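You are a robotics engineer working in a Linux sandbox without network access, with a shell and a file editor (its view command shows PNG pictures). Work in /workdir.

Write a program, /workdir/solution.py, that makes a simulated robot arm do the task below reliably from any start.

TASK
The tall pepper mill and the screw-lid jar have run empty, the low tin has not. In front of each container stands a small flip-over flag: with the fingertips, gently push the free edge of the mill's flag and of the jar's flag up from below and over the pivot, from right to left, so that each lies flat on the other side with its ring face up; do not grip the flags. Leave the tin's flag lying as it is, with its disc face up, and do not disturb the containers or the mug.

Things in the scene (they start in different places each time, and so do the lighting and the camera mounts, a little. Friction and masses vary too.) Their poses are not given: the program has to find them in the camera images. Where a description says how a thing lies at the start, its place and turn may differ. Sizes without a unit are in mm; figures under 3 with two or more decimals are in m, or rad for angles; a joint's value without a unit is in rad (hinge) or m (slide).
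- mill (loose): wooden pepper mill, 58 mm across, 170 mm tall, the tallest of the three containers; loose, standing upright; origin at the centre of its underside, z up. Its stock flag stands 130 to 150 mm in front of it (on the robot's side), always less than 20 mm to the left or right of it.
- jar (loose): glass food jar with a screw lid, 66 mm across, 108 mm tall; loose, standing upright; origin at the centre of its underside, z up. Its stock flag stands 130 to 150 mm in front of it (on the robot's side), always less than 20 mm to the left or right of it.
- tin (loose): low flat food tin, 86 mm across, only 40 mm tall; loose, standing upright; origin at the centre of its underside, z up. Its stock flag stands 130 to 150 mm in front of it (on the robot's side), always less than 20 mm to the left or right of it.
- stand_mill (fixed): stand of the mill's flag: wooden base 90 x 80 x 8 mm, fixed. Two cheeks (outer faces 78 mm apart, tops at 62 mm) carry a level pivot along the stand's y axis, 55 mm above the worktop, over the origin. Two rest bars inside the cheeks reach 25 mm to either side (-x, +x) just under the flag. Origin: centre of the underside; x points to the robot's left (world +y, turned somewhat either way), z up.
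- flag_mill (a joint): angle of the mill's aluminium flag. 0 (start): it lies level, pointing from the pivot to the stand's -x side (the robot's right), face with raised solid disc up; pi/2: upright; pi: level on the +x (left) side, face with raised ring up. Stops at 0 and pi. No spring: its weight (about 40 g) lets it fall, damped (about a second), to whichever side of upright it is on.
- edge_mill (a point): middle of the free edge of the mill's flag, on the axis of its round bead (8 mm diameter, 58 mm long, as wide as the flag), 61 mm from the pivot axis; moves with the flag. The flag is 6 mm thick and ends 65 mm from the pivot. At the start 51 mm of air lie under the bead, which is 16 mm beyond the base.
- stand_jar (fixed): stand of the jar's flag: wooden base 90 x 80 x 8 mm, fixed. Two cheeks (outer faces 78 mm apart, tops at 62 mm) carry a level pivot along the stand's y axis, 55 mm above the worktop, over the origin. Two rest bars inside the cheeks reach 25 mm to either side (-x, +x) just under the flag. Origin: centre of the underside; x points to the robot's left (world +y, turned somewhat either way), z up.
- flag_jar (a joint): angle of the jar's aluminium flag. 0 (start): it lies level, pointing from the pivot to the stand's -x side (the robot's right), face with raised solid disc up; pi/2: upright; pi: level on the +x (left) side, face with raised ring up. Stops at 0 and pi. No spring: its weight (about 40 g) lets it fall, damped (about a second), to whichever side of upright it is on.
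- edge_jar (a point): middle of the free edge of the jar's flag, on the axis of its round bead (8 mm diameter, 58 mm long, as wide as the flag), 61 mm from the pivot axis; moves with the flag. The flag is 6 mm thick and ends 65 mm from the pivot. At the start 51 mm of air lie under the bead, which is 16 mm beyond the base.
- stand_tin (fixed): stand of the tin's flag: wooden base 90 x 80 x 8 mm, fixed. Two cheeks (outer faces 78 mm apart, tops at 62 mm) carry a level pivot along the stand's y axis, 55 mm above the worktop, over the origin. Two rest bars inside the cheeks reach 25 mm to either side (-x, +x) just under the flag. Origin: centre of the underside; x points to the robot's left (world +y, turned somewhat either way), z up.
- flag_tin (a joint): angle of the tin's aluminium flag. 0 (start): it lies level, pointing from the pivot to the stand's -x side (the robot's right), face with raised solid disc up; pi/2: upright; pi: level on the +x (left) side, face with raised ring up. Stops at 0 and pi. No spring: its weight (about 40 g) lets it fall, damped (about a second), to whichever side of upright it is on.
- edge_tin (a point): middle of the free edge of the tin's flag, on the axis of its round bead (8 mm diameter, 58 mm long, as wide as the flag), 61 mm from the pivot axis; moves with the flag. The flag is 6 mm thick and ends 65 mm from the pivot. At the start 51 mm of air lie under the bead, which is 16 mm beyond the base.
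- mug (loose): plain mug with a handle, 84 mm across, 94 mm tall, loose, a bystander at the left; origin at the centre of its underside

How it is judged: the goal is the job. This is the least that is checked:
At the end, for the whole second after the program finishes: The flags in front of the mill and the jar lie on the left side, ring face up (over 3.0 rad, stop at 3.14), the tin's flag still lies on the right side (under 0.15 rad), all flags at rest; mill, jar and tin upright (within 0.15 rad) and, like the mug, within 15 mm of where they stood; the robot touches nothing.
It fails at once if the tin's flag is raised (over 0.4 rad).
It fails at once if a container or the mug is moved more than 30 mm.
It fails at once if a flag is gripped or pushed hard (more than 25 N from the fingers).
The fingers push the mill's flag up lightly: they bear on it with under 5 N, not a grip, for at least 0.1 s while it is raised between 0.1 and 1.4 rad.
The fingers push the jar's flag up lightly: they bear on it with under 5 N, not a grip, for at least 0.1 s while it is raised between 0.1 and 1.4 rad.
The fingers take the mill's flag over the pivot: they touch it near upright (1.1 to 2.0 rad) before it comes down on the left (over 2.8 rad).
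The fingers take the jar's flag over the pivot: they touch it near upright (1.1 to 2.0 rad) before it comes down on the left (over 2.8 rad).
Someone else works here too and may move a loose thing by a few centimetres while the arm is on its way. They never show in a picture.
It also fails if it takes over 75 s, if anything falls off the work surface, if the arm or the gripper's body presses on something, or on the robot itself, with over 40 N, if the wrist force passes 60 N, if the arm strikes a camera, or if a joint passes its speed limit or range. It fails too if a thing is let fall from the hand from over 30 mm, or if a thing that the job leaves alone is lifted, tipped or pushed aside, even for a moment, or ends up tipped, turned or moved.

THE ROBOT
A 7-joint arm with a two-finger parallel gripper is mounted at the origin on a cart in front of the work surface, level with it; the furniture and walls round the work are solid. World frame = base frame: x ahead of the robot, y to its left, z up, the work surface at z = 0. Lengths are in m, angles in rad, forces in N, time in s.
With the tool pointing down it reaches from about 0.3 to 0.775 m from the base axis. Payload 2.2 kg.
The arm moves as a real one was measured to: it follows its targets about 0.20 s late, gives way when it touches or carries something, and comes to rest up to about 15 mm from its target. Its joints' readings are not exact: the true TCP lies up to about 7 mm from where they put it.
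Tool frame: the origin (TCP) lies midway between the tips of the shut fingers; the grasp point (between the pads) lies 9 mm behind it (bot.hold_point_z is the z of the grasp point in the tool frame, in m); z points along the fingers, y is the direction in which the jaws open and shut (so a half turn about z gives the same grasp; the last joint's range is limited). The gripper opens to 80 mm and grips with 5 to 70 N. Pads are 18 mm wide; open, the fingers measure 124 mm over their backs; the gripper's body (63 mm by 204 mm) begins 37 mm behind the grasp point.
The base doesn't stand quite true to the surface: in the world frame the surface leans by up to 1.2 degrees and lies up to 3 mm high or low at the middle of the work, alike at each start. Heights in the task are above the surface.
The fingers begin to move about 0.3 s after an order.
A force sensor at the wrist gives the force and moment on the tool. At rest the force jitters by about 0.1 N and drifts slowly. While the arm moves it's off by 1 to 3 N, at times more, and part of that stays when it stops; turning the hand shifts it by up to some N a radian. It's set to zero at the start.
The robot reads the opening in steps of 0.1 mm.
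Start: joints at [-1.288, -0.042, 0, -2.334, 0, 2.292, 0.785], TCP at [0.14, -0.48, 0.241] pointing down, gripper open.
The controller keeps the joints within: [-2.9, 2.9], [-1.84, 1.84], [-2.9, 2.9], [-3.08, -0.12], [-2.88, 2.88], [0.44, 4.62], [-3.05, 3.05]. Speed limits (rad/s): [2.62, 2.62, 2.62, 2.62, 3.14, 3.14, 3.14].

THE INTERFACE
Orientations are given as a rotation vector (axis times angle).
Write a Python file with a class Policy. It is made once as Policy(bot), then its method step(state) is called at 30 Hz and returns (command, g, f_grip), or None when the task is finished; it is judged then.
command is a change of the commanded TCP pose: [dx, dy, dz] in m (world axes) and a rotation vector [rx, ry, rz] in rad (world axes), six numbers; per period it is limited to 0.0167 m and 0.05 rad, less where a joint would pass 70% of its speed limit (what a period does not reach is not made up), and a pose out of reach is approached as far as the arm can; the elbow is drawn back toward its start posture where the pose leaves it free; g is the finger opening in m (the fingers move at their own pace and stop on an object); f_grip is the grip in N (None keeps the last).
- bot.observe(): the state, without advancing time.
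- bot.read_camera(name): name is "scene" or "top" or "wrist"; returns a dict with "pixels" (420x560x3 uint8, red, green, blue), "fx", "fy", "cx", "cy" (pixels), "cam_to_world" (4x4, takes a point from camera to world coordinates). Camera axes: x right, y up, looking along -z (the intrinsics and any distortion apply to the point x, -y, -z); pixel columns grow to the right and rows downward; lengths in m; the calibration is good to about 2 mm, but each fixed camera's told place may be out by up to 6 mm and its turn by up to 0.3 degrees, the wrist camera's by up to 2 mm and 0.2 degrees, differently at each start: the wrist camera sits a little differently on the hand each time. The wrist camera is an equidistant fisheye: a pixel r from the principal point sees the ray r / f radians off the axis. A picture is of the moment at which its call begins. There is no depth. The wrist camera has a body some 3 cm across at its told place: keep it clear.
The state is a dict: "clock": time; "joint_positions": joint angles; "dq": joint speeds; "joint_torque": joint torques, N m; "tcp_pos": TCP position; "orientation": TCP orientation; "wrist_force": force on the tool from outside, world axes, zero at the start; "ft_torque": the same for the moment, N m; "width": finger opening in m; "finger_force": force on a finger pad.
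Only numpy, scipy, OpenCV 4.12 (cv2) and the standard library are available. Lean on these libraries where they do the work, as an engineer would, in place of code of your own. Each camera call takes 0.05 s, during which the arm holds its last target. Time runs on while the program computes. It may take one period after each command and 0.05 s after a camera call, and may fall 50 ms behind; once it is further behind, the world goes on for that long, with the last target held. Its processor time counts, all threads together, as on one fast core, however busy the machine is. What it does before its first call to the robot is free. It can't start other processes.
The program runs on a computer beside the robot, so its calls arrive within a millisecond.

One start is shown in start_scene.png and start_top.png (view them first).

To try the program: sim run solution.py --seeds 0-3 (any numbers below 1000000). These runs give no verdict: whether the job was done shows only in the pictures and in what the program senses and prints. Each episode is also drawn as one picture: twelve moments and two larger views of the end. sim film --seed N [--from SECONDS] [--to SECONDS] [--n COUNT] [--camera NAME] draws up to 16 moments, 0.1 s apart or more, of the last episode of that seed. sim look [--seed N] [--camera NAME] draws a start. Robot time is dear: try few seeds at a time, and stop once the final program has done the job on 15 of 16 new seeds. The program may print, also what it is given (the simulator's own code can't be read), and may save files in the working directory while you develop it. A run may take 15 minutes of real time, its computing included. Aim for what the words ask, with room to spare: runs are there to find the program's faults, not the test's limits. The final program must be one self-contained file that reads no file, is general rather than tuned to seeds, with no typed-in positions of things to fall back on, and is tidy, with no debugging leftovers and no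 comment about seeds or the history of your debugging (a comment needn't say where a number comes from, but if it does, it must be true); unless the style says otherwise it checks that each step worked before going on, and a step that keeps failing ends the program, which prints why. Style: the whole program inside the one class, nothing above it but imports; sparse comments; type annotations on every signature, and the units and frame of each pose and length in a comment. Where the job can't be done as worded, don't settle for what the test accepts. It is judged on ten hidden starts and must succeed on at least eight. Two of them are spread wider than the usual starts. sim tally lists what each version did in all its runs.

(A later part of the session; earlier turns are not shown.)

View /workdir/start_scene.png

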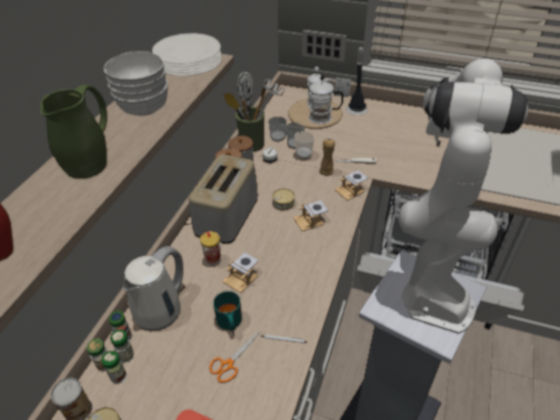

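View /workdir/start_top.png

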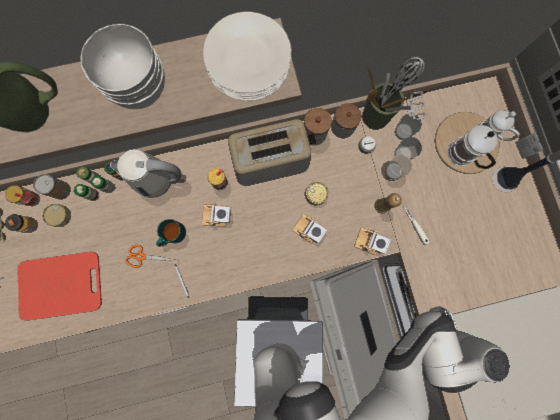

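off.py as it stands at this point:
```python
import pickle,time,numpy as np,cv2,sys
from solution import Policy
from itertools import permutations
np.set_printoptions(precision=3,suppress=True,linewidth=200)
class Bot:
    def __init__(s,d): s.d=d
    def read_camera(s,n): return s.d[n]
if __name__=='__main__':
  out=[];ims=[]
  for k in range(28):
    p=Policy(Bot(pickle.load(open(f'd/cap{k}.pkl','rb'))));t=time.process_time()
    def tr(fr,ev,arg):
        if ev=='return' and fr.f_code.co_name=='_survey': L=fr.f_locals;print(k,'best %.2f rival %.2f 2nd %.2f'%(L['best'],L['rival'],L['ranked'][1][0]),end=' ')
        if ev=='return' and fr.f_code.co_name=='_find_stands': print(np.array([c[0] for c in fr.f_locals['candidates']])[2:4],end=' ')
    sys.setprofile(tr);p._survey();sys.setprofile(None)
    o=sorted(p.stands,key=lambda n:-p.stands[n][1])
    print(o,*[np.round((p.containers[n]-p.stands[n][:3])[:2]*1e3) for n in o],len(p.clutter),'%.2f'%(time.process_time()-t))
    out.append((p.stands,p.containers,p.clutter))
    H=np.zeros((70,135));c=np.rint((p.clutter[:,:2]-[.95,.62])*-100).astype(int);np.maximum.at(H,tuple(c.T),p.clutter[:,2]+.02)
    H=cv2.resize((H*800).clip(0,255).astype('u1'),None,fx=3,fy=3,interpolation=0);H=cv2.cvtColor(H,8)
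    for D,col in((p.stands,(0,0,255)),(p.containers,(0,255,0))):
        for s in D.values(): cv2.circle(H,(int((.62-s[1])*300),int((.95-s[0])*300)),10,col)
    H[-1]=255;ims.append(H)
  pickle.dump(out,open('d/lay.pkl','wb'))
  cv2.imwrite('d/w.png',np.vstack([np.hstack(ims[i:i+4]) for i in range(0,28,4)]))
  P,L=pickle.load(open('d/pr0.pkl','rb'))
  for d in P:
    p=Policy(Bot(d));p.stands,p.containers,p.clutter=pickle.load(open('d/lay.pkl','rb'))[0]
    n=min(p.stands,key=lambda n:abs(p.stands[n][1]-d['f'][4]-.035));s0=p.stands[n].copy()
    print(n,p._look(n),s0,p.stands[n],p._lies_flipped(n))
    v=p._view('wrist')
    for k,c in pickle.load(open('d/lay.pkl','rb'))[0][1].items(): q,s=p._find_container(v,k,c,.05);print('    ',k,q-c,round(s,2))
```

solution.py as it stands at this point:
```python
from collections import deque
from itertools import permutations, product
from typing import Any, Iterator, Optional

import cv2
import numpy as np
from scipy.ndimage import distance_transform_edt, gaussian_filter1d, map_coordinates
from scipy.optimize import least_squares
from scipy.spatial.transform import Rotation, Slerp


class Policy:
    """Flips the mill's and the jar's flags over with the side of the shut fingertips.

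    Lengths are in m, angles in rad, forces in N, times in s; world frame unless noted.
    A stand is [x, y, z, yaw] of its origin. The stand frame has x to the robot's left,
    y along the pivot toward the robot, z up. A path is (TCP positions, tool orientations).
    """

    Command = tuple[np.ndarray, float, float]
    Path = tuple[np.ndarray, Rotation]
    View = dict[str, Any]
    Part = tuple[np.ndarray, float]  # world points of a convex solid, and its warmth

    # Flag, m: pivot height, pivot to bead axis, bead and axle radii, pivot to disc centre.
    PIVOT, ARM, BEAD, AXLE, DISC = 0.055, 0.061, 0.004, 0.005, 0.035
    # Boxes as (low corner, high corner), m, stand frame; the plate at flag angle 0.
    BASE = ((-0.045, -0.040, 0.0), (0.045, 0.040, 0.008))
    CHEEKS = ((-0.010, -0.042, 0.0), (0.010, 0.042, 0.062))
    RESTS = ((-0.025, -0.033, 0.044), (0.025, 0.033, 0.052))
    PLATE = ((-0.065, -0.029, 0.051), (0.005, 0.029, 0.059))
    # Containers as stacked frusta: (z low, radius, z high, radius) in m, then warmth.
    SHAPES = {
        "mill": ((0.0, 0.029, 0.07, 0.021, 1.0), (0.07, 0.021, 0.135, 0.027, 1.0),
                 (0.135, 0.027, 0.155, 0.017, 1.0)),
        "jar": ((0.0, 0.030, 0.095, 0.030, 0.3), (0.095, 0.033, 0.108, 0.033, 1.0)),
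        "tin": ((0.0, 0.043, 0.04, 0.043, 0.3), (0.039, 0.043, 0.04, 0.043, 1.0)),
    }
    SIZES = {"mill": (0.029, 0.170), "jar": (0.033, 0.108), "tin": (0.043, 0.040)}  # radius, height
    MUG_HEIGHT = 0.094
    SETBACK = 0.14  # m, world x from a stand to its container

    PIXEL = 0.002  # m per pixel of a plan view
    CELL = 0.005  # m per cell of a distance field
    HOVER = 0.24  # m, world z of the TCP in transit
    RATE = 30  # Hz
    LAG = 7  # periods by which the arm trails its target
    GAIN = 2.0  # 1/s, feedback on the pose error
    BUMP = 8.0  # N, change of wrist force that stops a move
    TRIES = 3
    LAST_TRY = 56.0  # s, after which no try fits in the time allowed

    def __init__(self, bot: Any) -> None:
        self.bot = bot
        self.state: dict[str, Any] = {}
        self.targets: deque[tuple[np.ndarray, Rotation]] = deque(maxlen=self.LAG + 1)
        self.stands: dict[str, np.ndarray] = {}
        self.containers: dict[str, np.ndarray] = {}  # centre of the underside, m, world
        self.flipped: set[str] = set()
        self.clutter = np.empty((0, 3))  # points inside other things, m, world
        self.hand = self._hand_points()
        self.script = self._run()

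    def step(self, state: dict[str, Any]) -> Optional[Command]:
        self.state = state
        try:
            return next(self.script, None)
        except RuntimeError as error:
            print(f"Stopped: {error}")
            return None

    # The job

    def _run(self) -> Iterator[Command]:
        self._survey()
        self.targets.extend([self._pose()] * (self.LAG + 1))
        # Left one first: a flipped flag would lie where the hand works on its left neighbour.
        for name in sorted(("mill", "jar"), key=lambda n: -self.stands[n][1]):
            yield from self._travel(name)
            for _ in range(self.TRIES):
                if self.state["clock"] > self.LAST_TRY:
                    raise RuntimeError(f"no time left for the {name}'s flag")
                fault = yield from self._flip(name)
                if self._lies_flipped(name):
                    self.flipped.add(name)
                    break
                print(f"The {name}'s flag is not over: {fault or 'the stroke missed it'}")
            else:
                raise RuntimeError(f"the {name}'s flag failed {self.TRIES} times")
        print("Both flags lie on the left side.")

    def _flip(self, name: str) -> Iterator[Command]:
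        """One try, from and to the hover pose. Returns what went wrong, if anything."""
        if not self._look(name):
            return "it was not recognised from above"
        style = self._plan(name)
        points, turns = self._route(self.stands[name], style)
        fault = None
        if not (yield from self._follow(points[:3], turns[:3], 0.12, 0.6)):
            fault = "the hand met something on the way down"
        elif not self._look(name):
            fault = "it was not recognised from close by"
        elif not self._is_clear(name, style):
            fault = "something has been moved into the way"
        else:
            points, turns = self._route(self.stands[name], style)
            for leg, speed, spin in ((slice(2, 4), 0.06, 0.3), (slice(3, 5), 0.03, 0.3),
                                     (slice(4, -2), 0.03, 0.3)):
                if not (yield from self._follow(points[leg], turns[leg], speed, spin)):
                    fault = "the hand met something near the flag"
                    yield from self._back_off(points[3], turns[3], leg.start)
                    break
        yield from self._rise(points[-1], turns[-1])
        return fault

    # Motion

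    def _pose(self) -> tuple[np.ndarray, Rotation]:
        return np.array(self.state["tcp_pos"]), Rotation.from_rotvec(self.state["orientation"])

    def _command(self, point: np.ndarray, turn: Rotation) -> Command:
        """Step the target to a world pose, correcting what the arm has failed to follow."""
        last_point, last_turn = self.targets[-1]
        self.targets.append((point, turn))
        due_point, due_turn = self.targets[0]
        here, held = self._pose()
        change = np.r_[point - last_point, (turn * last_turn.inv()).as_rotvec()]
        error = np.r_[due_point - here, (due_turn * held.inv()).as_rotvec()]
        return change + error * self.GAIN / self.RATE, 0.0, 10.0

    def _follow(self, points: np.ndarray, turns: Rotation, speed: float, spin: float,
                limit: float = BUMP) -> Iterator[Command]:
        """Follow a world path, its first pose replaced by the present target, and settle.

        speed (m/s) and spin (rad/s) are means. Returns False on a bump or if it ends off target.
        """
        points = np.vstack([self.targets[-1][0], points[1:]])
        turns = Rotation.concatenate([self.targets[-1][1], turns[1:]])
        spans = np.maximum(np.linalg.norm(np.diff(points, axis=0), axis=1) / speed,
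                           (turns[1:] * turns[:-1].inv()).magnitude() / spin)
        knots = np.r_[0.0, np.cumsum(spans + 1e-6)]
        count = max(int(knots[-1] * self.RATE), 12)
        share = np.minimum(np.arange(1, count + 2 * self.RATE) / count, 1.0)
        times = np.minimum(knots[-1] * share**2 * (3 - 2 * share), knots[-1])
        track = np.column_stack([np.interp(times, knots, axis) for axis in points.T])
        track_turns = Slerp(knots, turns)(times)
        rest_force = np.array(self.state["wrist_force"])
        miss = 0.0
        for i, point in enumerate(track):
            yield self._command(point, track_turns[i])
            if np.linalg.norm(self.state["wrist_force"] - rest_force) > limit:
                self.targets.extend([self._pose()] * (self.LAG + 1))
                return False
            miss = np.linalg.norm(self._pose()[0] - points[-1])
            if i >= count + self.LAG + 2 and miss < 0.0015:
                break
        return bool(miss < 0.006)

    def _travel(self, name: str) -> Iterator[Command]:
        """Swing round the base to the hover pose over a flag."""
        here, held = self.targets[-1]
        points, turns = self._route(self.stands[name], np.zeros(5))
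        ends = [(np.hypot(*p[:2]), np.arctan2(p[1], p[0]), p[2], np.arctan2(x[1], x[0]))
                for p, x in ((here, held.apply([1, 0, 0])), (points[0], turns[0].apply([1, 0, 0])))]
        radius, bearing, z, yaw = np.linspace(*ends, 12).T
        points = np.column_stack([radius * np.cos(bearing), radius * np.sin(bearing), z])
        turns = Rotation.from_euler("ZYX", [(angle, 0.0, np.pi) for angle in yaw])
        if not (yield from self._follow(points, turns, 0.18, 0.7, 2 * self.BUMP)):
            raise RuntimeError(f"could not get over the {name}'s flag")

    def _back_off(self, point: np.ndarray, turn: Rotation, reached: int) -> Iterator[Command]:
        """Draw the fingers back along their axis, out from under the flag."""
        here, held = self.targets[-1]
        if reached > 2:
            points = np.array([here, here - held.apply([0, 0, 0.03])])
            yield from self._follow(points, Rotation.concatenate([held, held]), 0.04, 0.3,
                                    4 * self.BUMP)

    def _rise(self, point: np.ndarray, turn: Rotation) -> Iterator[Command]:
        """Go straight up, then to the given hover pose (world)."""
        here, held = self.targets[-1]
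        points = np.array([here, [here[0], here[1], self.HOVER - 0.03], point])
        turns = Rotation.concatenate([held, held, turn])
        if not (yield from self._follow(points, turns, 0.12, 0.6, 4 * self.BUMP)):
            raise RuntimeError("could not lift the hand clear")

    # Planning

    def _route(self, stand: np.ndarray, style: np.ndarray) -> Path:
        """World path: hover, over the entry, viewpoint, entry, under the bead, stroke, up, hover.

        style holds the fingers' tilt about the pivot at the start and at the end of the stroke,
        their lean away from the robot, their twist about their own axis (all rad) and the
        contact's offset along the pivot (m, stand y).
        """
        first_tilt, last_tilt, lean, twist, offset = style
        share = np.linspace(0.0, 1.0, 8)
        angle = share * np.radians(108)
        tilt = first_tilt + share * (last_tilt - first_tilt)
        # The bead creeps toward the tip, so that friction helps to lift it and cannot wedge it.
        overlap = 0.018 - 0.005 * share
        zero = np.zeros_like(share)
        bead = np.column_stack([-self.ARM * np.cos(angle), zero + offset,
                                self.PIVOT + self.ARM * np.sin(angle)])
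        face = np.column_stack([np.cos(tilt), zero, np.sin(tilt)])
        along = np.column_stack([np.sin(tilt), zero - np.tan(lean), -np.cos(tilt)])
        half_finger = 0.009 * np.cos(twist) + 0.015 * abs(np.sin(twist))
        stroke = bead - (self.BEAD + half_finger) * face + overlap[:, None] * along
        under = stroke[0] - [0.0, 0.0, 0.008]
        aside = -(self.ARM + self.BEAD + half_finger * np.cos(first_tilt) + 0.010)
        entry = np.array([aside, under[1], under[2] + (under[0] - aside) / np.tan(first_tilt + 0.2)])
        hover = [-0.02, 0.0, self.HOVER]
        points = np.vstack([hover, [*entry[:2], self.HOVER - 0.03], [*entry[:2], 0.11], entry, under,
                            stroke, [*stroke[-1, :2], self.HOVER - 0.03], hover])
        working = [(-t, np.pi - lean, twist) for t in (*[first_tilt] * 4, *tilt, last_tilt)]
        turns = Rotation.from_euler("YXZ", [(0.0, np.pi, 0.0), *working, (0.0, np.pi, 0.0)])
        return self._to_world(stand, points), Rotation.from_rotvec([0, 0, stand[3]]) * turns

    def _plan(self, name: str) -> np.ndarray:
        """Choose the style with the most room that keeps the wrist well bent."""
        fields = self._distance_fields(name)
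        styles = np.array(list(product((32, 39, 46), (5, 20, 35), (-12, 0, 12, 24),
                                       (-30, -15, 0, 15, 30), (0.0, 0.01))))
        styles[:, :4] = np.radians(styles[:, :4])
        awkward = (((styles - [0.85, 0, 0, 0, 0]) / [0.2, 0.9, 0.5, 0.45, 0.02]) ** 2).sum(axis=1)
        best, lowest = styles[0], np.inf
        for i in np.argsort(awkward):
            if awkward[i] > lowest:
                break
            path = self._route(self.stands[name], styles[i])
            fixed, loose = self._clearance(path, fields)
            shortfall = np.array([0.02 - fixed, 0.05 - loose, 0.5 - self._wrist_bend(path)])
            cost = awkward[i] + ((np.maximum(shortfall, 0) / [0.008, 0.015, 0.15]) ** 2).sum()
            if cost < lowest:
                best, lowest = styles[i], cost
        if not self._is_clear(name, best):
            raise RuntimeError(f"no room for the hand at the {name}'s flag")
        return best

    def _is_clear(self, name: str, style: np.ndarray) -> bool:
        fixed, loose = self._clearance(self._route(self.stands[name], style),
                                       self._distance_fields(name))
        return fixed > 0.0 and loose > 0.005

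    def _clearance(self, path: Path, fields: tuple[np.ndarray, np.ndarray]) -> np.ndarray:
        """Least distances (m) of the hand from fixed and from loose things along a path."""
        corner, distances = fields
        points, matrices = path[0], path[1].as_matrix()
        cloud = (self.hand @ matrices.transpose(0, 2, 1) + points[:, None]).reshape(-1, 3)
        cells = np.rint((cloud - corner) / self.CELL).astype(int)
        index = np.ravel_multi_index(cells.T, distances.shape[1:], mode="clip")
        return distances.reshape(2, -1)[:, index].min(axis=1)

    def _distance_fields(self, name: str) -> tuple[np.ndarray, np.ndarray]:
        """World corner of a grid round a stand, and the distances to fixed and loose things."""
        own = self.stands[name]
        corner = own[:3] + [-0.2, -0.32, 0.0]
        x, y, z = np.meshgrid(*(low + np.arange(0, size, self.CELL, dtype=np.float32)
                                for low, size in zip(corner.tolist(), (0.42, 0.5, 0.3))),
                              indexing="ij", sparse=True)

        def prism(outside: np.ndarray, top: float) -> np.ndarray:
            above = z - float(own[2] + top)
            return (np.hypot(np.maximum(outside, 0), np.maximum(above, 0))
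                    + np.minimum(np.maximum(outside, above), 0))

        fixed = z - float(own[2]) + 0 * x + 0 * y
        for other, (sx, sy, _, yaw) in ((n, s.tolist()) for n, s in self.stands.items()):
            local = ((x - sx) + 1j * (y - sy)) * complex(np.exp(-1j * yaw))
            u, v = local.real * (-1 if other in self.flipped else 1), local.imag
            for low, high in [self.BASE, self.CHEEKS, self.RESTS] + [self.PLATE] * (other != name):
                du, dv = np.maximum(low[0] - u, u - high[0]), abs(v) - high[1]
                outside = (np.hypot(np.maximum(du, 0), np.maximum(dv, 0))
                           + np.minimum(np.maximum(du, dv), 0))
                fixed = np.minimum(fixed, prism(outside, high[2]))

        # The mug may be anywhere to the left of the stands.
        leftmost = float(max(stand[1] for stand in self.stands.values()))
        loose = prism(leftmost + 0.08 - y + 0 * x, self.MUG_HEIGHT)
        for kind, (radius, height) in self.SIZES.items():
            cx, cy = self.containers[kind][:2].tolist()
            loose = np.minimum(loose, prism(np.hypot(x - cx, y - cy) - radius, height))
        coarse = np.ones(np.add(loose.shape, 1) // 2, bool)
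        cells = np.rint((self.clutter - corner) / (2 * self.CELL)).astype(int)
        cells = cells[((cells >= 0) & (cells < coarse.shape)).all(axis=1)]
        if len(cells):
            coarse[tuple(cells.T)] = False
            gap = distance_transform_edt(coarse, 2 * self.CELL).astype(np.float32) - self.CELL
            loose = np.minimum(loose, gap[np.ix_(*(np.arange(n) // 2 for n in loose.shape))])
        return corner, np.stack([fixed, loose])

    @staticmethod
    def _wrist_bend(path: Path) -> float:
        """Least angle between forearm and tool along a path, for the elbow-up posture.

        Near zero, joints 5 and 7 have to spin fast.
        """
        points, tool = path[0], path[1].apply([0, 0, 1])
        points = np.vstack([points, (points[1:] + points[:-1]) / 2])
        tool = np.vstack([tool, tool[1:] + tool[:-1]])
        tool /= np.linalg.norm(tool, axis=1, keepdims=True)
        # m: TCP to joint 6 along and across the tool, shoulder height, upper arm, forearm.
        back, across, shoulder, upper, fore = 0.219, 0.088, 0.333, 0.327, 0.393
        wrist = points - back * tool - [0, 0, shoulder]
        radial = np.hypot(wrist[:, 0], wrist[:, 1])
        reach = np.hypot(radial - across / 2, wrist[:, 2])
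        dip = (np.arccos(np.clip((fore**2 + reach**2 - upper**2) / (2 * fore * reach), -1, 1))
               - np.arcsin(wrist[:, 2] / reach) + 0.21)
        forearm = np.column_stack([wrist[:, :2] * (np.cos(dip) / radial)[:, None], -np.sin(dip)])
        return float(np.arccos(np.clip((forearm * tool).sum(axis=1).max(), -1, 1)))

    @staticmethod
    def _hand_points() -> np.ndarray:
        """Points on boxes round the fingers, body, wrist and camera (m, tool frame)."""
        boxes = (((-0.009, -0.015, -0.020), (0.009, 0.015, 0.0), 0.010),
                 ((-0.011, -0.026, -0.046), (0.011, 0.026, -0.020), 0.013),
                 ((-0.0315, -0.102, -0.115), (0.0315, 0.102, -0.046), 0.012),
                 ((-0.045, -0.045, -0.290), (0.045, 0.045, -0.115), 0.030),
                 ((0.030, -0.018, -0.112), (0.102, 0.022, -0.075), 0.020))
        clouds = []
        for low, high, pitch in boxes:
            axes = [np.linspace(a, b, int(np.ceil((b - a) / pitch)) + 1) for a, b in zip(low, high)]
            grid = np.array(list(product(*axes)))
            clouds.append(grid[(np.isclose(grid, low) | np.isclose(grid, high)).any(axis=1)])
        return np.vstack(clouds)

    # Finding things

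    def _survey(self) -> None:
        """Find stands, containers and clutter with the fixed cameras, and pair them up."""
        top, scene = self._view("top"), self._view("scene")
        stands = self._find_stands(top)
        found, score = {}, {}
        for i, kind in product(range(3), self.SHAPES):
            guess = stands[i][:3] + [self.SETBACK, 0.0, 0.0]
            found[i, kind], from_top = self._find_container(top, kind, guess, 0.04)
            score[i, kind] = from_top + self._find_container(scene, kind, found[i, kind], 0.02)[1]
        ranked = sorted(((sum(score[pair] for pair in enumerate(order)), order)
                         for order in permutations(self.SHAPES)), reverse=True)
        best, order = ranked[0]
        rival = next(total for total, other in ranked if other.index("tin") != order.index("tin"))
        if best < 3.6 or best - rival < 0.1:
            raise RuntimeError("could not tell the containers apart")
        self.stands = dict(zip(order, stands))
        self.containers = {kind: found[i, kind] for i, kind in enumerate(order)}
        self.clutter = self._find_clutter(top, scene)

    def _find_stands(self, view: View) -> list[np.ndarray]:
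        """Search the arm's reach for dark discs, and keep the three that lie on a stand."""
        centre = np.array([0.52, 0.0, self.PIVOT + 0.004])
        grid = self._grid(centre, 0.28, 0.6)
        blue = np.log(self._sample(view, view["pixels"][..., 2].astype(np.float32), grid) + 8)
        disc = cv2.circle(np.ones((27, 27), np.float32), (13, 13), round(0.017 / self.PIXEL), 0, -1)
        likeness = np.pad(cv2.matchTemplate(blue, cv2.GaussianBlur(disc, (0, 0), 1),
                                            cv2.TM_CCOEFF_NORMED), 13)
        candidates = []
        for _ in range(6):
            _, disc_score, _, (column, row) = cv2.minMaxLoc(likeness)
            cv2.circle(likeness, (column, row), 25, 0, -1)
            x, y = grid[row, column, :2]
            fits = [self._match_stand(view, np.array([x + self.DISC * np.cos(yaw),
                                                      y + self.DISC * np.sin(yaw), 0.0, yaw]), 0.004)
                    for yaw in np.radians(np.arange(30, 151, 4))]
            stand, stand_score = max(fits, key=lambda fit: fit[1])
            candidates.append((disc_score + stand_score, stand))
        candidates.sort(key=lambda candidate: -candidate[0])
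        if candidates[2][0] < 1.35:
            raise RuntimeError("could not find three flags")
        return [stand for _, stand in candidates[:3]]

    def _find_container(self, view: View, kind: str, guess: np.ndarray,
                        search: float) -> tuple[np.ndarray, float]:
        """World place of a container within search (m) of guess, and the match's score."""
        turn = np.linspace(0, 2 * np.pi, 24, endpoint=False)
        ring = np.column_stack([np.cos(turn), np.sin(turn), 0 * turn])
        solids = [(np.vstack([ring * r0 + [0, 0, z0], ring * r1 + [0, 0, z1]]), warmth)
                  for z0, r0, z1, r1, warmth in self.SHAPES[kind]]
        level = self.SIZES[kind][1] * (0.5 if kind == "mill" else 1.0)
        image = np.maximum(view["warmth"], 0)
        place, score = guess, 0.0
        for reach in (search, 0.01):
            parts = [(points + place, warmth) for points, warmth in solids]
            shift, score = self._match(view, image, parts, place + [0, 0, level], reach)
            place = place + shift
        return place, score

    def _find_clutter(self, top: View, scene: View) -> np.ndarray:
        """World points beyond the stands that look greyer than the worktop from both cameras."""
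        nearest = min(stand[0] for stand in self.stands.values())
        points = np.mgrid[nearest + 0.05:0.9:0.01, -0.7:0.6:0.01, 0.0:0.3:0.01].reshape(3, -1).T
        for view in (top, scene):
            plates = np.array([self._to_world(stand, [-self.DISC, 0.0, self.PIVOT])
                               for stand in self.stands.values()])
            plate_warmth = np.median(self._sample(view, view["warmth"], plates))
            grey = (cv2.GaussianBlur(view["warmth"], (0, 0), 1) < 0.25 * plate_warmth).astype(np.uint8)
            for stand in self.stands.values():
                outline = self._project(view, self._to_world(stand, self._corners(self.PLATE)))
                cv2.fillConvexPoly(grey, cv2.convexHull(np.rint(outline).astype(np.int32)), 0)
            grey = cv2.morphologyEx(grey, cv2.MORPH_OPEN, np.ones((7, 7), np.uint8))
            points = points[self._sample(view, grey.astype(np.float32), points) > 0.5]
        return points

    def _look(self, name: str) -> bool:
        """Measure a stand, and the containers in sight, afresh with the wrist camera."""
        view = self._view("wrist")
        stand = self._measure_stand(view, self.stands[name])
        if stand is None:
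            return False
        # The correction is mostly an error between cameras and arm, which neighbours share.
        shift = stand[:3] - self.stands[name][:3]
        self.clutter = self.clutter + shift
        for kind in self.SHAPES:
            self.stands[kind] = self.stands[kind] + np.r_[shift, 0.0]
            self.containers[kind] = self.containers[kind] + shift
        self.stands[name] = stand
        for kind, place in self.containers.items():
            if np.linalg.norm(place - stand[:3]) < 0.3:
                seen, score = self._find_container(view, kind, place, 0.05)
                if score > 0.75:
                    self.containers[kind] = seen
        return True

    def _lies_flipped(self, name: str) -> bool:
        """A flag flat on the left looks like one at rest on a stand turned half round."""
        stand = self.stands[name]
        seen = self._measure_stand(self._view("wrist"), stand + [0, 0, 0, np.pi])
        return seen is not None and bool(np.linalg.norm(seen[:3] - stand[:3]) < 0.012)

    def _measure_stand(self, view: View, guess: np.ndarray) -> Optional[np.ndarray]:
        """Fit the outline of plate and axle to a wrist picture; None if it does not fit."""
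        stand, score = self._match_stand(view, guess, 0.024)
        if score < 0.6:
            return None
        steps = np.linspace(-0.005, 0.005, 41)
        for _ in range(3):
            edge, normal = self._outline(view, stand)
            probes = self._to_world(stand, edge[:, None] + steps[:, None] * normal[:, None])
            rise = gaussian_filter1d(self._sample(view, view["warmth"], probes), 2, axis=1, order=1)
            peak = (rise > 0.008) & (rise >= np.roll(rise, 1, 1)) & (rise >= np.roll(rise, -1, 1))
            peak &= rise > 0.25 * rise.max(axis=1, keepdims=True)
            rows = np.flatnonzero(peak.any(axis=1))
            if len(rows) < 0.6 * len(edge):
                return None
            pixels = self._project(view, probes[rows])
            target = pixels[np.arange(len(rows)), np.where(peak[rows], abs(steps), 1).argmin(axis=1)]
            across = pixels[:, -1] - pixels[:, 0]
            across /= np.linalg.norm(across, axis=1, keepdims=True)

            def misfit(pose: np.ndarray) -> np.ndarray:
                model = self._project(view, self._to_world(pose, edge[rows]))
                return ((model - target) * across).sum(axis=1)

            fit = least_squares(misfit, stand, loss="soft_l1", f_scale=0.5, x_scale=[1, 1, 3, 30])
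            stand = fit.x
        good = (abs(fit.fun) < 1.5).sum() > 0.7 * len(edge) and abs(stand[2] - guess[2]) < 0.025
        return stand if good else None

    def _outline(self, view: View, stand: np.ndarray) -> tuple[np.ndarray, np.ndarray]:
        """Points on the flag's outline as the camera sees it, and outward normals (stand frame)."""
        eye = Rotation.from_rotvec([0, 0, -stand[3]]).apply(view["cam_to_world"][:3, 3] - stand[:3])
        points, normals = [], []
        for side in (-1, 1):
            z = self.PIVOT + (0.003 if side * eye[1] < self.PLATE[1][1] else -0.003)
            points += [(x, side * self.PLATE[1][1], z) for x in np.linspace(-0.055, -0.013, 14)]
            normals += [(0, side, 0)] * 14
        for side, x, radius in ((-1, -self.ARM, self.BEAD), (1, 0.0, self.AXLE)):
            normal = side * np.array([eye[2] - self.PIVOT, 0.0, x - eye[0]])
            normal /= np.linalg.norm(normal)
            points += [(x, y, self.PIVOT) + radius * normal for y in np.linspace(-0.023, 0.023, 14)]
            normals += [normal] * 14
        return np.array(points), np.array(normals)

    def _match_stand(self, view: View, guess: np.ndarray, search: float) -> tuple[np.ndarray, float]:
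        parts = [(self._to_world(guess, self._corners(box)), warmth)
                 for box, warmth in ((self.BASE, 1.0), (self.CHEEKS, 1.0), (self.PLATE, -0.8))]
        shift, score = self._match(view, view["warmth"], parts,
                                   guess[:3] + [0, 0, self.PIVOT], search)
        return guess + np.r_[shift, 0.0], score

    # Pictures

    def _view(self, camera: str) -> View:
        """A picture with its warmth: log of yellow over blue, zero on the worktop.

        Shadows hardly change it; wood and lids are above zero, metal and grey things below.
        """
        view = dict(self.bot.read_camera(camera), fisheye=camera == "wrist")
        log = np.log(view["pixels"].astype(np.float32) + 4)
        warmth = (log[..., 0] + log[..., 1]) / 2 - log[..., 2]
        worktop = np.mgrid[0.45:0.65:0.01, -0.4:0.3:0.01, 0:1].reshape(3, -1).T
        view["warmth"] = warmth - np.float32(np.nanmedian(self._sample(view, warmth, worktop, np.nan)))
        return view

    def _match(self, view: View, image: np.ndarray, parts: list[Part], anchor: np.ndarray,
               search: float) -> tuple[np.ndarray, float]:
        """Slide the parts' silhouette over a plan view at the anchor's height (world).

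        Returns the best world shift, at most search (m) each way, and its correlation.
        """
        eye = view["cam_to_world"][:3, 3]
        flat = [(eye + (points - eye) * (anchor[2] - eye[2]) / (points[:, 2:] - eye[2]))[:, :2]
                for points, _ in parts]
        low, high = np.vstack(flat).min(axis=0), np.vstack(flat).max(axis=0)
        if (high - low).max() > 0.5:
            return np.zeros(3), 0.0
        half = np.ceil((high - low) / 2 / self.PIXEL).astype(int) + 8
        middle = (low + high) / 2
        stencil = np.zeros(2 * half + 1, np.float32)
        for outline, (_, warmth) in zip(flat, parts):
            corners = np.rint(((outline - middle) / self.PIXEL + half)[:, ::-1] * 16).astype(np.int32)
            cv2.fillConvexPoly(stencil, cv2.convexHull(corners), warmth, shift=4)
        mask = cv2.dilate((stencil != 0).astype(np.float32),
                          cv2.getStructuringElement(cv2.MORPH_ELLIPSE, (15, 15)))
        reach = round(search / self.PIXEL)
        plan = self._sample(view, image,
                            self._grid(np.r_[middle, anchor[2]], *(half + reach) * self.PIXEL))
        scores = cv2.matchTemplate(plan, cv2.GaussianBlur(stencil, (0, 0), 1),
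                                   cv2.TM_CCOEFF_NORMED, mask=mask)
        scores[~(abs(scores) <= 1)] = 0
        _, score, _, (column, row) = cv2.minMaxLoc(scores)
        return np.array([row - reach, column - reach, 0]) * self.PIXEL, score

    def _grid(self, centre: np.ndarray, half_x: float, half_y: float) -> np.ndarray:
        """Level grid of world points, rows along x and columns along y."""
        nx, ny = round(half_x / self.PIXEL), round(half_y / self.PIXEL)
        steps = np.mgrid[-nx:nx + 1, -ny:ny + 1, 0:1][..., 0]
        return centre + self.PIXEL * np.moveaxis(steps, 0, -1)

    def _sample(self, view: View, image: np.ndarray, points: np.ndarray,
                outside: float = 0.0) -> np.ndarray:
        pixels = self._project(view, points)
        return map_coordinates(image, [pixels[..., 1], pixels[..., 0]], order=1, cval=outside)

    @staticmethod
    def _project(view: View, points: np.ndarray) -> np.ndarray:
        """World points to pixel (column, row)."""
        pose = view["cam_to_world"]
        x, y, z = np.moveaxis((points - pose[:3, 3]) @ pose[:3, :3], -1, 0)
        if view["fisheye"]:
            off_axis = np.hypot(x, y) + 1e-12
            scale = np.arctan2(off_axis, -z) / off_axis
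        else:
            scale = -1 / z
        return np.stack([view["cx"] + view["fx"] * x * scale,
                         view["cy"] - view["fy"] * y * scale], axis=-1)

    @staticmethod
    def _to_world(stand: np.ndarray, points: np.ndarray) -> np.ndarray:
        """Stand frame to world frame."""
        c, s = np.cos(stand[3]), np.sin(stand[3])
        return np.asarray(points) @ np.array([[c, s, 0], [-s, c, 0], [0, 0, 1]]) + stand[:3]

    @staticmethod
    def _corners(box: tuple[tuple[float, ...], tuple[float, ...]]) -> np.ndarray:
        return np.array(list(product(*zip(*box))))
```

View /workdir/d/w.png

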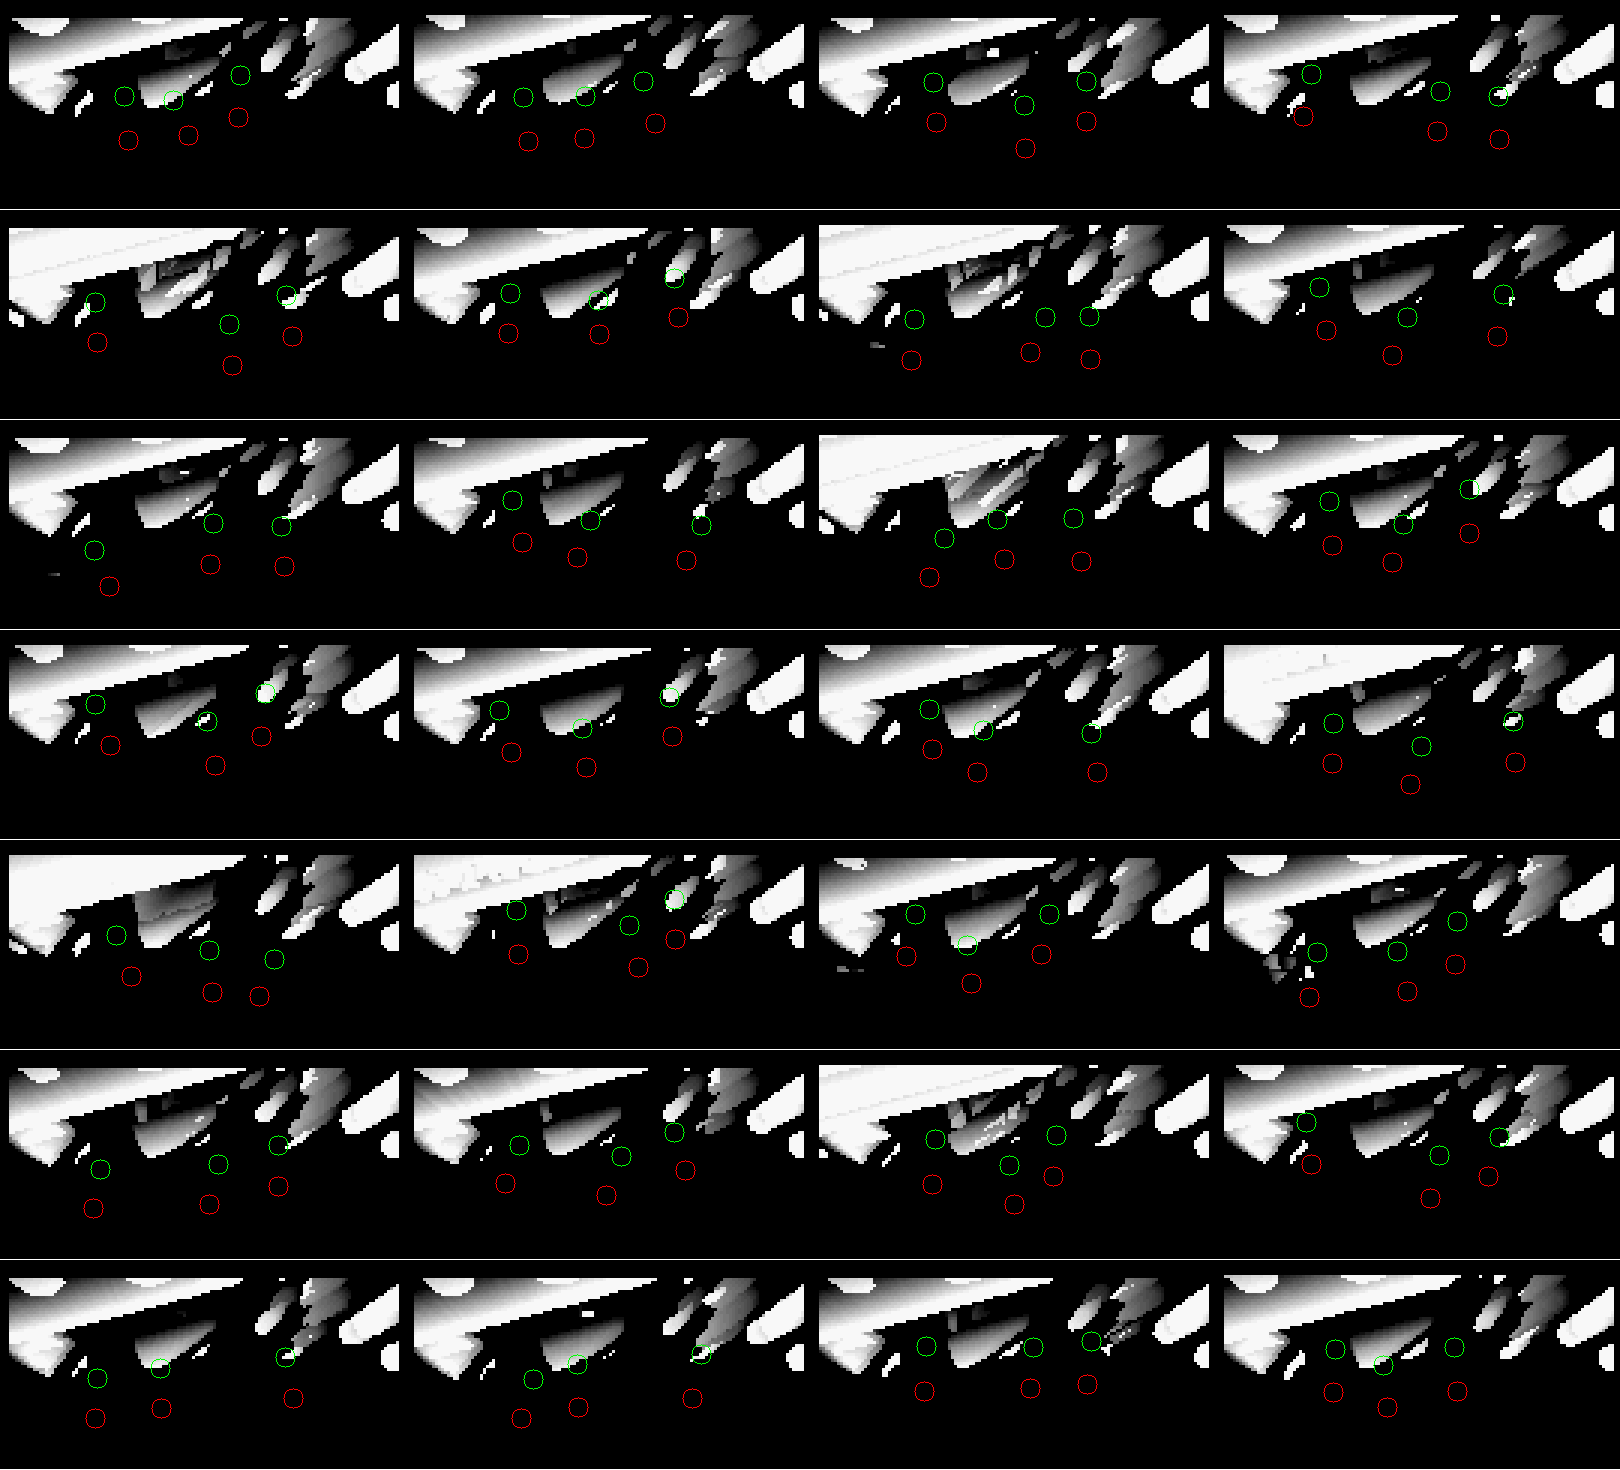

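```bash
cd /workdir; python3 - <<'E'
s=open('solution.py').read()
def rep(a,b):
    global s
    assert s.count(a)==1,a
    s=s.replace(a,b)
rep('''        scores = cv2.matchTemplate(plan, cv2.GaussianBlur(stencil, (0, 0), 1),
                                   cv2.TM_CCOEFF_NORMED, mask=mask)
        scores[~(abs(scores) <= 1)] = 0
''','''        mask /= mask.sum()
        stencil = cv2.GaussianBlur(stencil, (0, 0), 1)
        stencil -= (stencil * mask).sum()
        cross, mean, square = (cv2.matchTemplate(a, b, cv2.TM_CCORR)
                               for a, b in ((plan, stencil * mask), (plan, mask), (plan**2, mask)))
        # The noise floor keeps blank patches from scoring.
        scores = cross / np.sqrt((square - mean**2 + 0.02**2) * (stencil**2 * mask).sum())
''')
rep('''stands[i][:3] + [self.SETBACK, 0.0, 0.0]''','''self._to_world(stands[i], [0.0, -self.SETBACK, 0.0])''')
rep("kind, guess, 0.04)","kind, guess, 0.05)")
rep("# m, world x from a stand to its container","# m, from a stand to its container, roughly along the stand's -y")
rep('''        points = np.mgrid[nearest + 0.05:0.9:0.01, -0.7:0.6:0.01, 0.0:0.3:0.01].reshape(3, -1).T
        for view in (top, scene):
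            plates = np.array([self._to_world(stand, [-self.DISC, 0.0, self.PIVOT])
                               for stand in self.stands.values()])
''','''        points = np.stack(np.mgrid[nearest + 0.05:0.85:0.01, -0.7:0.6:0.01, 0.03:0.26:0.01], axis=-1)
        solid = np.ones(points.shape[:3], bool)
        plates = np.array([self._to_world(stand, [-self.DISC, 0.0, self.PIVOT])
                           for stand in self.stands.values()])
        for view in (top, scene):
''')
rep('''            points = points[self._sample(view, grey.astype(np.float32), points) > 0.5]
        return points
''','''            solid &= self._sample(view, grey.astype(np.float32), points) > 0.5
        # Where sight lines merely cross in the air, nothing connects them to the worktop.
        return points[np.logical_and.accumulate(solid, axis=2)]
''')
rep('''            x, y = grid[row, column, :2]
            fits = [self._match_stand(view, np.array([x + self.DISC * np.cos(yaw),
                                                      y + self.DISC * np.sin(yaw), 0.0, yaw]), 0.004)
                    for yaw in np.radians(np.arange(30, 151, 4))]
            stand, stand_score = max(fits, key=lambda fit: fit[1])
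''','''            x, y = grid[row, column, :2]
            stand = np.array([x, y, 0.0, np.pi / 2])
            for turns in (np.arange(-60, 61, 12), np.arange(-6, 7, 2)):
                guesses = [np.array([x + self.DISC * np.cos(yaw), y + self.DISC * np.sin(yaw), 0, yaw])
                           for yaw in stand[3] + np.radians(turns)]
                stand, stand_score = max((self._match_stand(view, guess, 0.004) for guess in guesses),
                                         key=lambda fit: fit[1])
''')
rep("stand[:3]) < 0.012)","stand[:3]) < 0.02)")
rep("0.018 - 0.005 * share","0.019 - 0.003 * share")
open('solution.py','w').write(s)
E
OMP_NUM_THREADS=1 python3 off.py; python3 - <<'E'
import cProfile,pickle
from off import *
p=Policy(Bot(pickle.load(open(f'd/cap5.pkl','rb'))))
cProfile.run('p._survey()','/tmp/pr');import pstats;pstats.Stats('/tmp/pr').sort_stats('tottime').print_stats(6)
for n in p.stands:
  for c in('top','scene'): print(n,c,[round(p._find_container(p._view(c),k,p.containers[n],.02)[1],2) for k in p.SHAPES])
E
```

View /workdir/d/w.png

```text
[1.846 1.136] 0 best 5.33 rival 4.15 2nd 4.31 ['tin', 'jar', 'mill'] [143.  13.] [119.  58.] [139.  -7.] 5785 1.86
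[1.799 1.096] 1 best 5.30 rival 4.16 2nd 4.32 ['mill', 'jar', 'tin'] [148.  15.] [138.  -3.] [139.  42.] 5930 2.03
[1.826 1.12 ] 2 best 5.29 rival 4.15 2nd 4.16 ['mill', 'tin', 'jar'] [133.  11.] [143.   3.] [136.  -1.] 7177 1.97
[1.813 1.138] 3 best 5.26 rival 4.15 2nd 4.27 ['jar', 'mill', 'tin'] [142. -24.] [135. -11.] [146.   6.] 5819 2.02
[1.821 1.225] 4 best 5.10 rival 3.84 2nd 3.98 ['tin', 'jar', 'mill'] [134.   8.] [131.   7.] [136.  21.] 6933 2.30
[1.839 1.241] 5 best 4.69 rival 3.86 2nd 3.86 ['jar', 'mill', 'tin'] [135.  -5.] [129. -77.] [132.  14.] 6658 2.35
[1.793 1.274] 6 best 5.12 rival 3.98 2nd 4.13 ['mill', 'tin', 'jar'] [135. -11.] [117. -57.] [143.   5.] 7494 2.08
[1.776 1.196] 7 best 5.24 rival 4.08 2nd 4.08 ['mill', 'tin', 'jar'] [142.  24.] [127. -52.] [140. -18.] 5702 1.89
[1.83  1.179] 8 best 5.33 rival 4.20 2nd 4.26 ['jar', 'tin', 'mill'] [122.  71.] [136.  -9.] [133.  11.] 7999 1.79
[1.771 1.234] 9 best 5.21 rival 3.95 2nd 4.26 ['mill', 'jar', 'tin'] [140.  32.] [125. -42.] [121. -62.] 5844 1.80
[1.779 1.239] 10 best 5.08 rival 3.90 2nd 3.98 ['tin', 'jar', 'mill'] [128. -48.] [133.  21.] [142.  31.] 8363 1.82
[1.786 1.045] 11 best 5.31 rival 4.21 2nd 4.21 ['jar', 'tin', 'mill'] [147.   9.] [126. -38.] [144.  -0.] 6589 1.78
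[1.813 1.246] 12 best 5.09 rival 4.07 2nd 4.21 ['tin', 'mill', 'jar'] [134.  46.] [148.  24.] [141. -11.] 6114 1.80
[1.842 1.149] 13 best 5.31 rival 4.19 2nd 4.30 ['mill', 'jar', 'tin'] [141.  41.] [133.  13.] [131.  13.] 6106 1.77
[1.857 1.13 ] 14 best 5.34 rival 4.14 2nd 4.29 ['mill', 'jar', 'tin'] [136.  10.] [140. -21.] [128.  20.] 7275 1.78
[1.796 1.246] 15 best 4.72 rival 3.54 2nd 3.70 ['jar', 'tin', 'mill'] [132.  -4.] [126. -38.] [135.   3.] 7472 1.85
[1.811 1.189] 16 best 5.20 rival 4.05 2nd 4.21 ['jar', 'mill', 'tin'] [136.  50.] [141.   9.] [120. -68.] 8209 1.98
[1.856 1.266] 17 best 5.20 rival 4.10 2nd 4.10 ['mill', 'tin', 'jar'] [147.   7.] [138.  31.] [131.   3.] 6803 1.95
[1.854 1.082] 18 best 5.34 rival 4.15 2nd 4.31 ['mill', 'jar', 'tin'] [139. -33.] [130.  16.] [134. -24.] 7032 1.82
[1.827 1.181] 19 best 5.22 rival 4.13 2nd 4.37 ['jar', 'mill', 'tin'] [148. -28.] [134.  32.] [142.  -7.] 7266 1.80
[1.841 1.2  ] 20 best 5.23 rival 4.31 2nd 4.31 ['mill', 'tin', 'jar'] [130. -22.] [134. -29.] [136.  -1.] 7022 1.86
[1.747 1.37 ] 21 best 4.67 rival 4.02 2nd 4.02 ['jar', 'mill', 'tin'] [127. -44.] [134. -62.] [128.  36.] 5578 1.86
[1.846 1.285] 22 best 4.79 rival 4.12 2nd 4.12 ['mill', 'jar', 'tin'] [150. -12.] [130.  17.] [135.  -7.] 7787 1.87
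[1.872 1.039] 23 best 5.30 rival 4.09 2nd 4.25 ['mill', 'jar', 'tin'] [140.  18.] [141. -29.] [131. -37.] 7443 1.95
[1.791 1.192] 24 best 4.92 rival 3.90 2nd 4.20 ['mill', 'jar', 'tin'] [136.  -8.] [136.   2.] [139.  27.] 5678 1.86
[1.775 1.077] 25 best 4.86 rival 4.14 2nd 4.14 ['mill', 'tin', 'jar'] [130. -39.] [142.   2.] [144. -30.] 6693 1.87
[1.825 1.326] 26 best 5.25 rival 4.11 2nd 4.17 ['mill', 'tin', 'jar'] [151.  -9.] [136.  -9.] [144. -16.] 5742 1.91
[1.824 1.207] 27 best 5.26 rival 4.06 2nd 4.28 ['tin', 'mill', 'jar'] [142.  -8.] [144.  14.] [145.   7.] 6315 1.82
mill True [ 0.56  -0.173  0.     1.676] [ 0.56  -0.175  0.008  1.679] False
     mill [ 0.004 -0.004  0.   ] 0.86
     tin [-0.06 -0.06  0.  ] 0.0
     jar [0.006 0.02  0.   ] 0.0
mill True [ 0.56  -0.173  0.     1.676] [ 0.554 -0.174  0.     1.679] False
     mill [-0.006 -0.002  0.   ] 0.85
     tin [ 0.02 -0.06  0.  ] 0.1
     jar [-0.016 -0.06   0.   ] 0.34
jar True [ 0.497 -0.008  0.     2.129] [ 0.5   -0.01   0.007  2.127] False
     mill [-0.044  0.048  0.   ] 0.3
     tin [ 0.002 -0.002  0.   ] 0.78
     jar [0.004 0.    0.   ] 0.91
tin True [0.483 0.193 0.    1.431] [0.489 0.195 0.007 1.438] False
     mill [ 0.016 -0.01   0.   ] 0.19
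     tin [0.01  0.002 0.   ] 0.81
     jar [ 0.012 -0.006  0.   ] 0.92
tin True [0.483 0.193 0.    1.431] [0.482 0.195 0.002 1.445] False
     mill [-0.036 -0.058  0.   ] 0.0
     tin [0.    0.004 0.   ] 0.78
     jar [0.004 0.002 0.   ] 0.9
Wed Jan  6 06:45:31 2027    /tmp/pr

         35128 function calls (35126 primitive calls) in 2.125 seconds

   Ordered by: internal time
   List reduced from 150 to 6 due to restriction <6>

   ncalls  tottime  percall  cumtime  percall filename:lineno(function)
      433    1.748    0.004    1.748    0.004 {matchTemplate}
      151    0.080    0.001    0.080    0.001 {built-in method scipy.ndimage._nd_image.geometric_transform}
      144    0.046    0.000    2.020    0.014 /workdir/solution.py:498(_match)
      157    0.033    0.000    0.046    0.000 /workdir/solution.py:542(_project)
      144    0.028    0.000    0.028    0.000 {dilate}
      145    0.017    0.000    0.046    0.000 /workdir/solution.py:531(_grid)


tin top [0.51, 0.57, 0.76]
tin scene [0.23, 0.19, 0.42]
mill top [0.81, 0.73, 0.64]
mill scene [0.85, 0.51, 0.64]
jar top [0.7, 0.94, 0.73]
jar scene [0.58, 0.91, 0.5]
```

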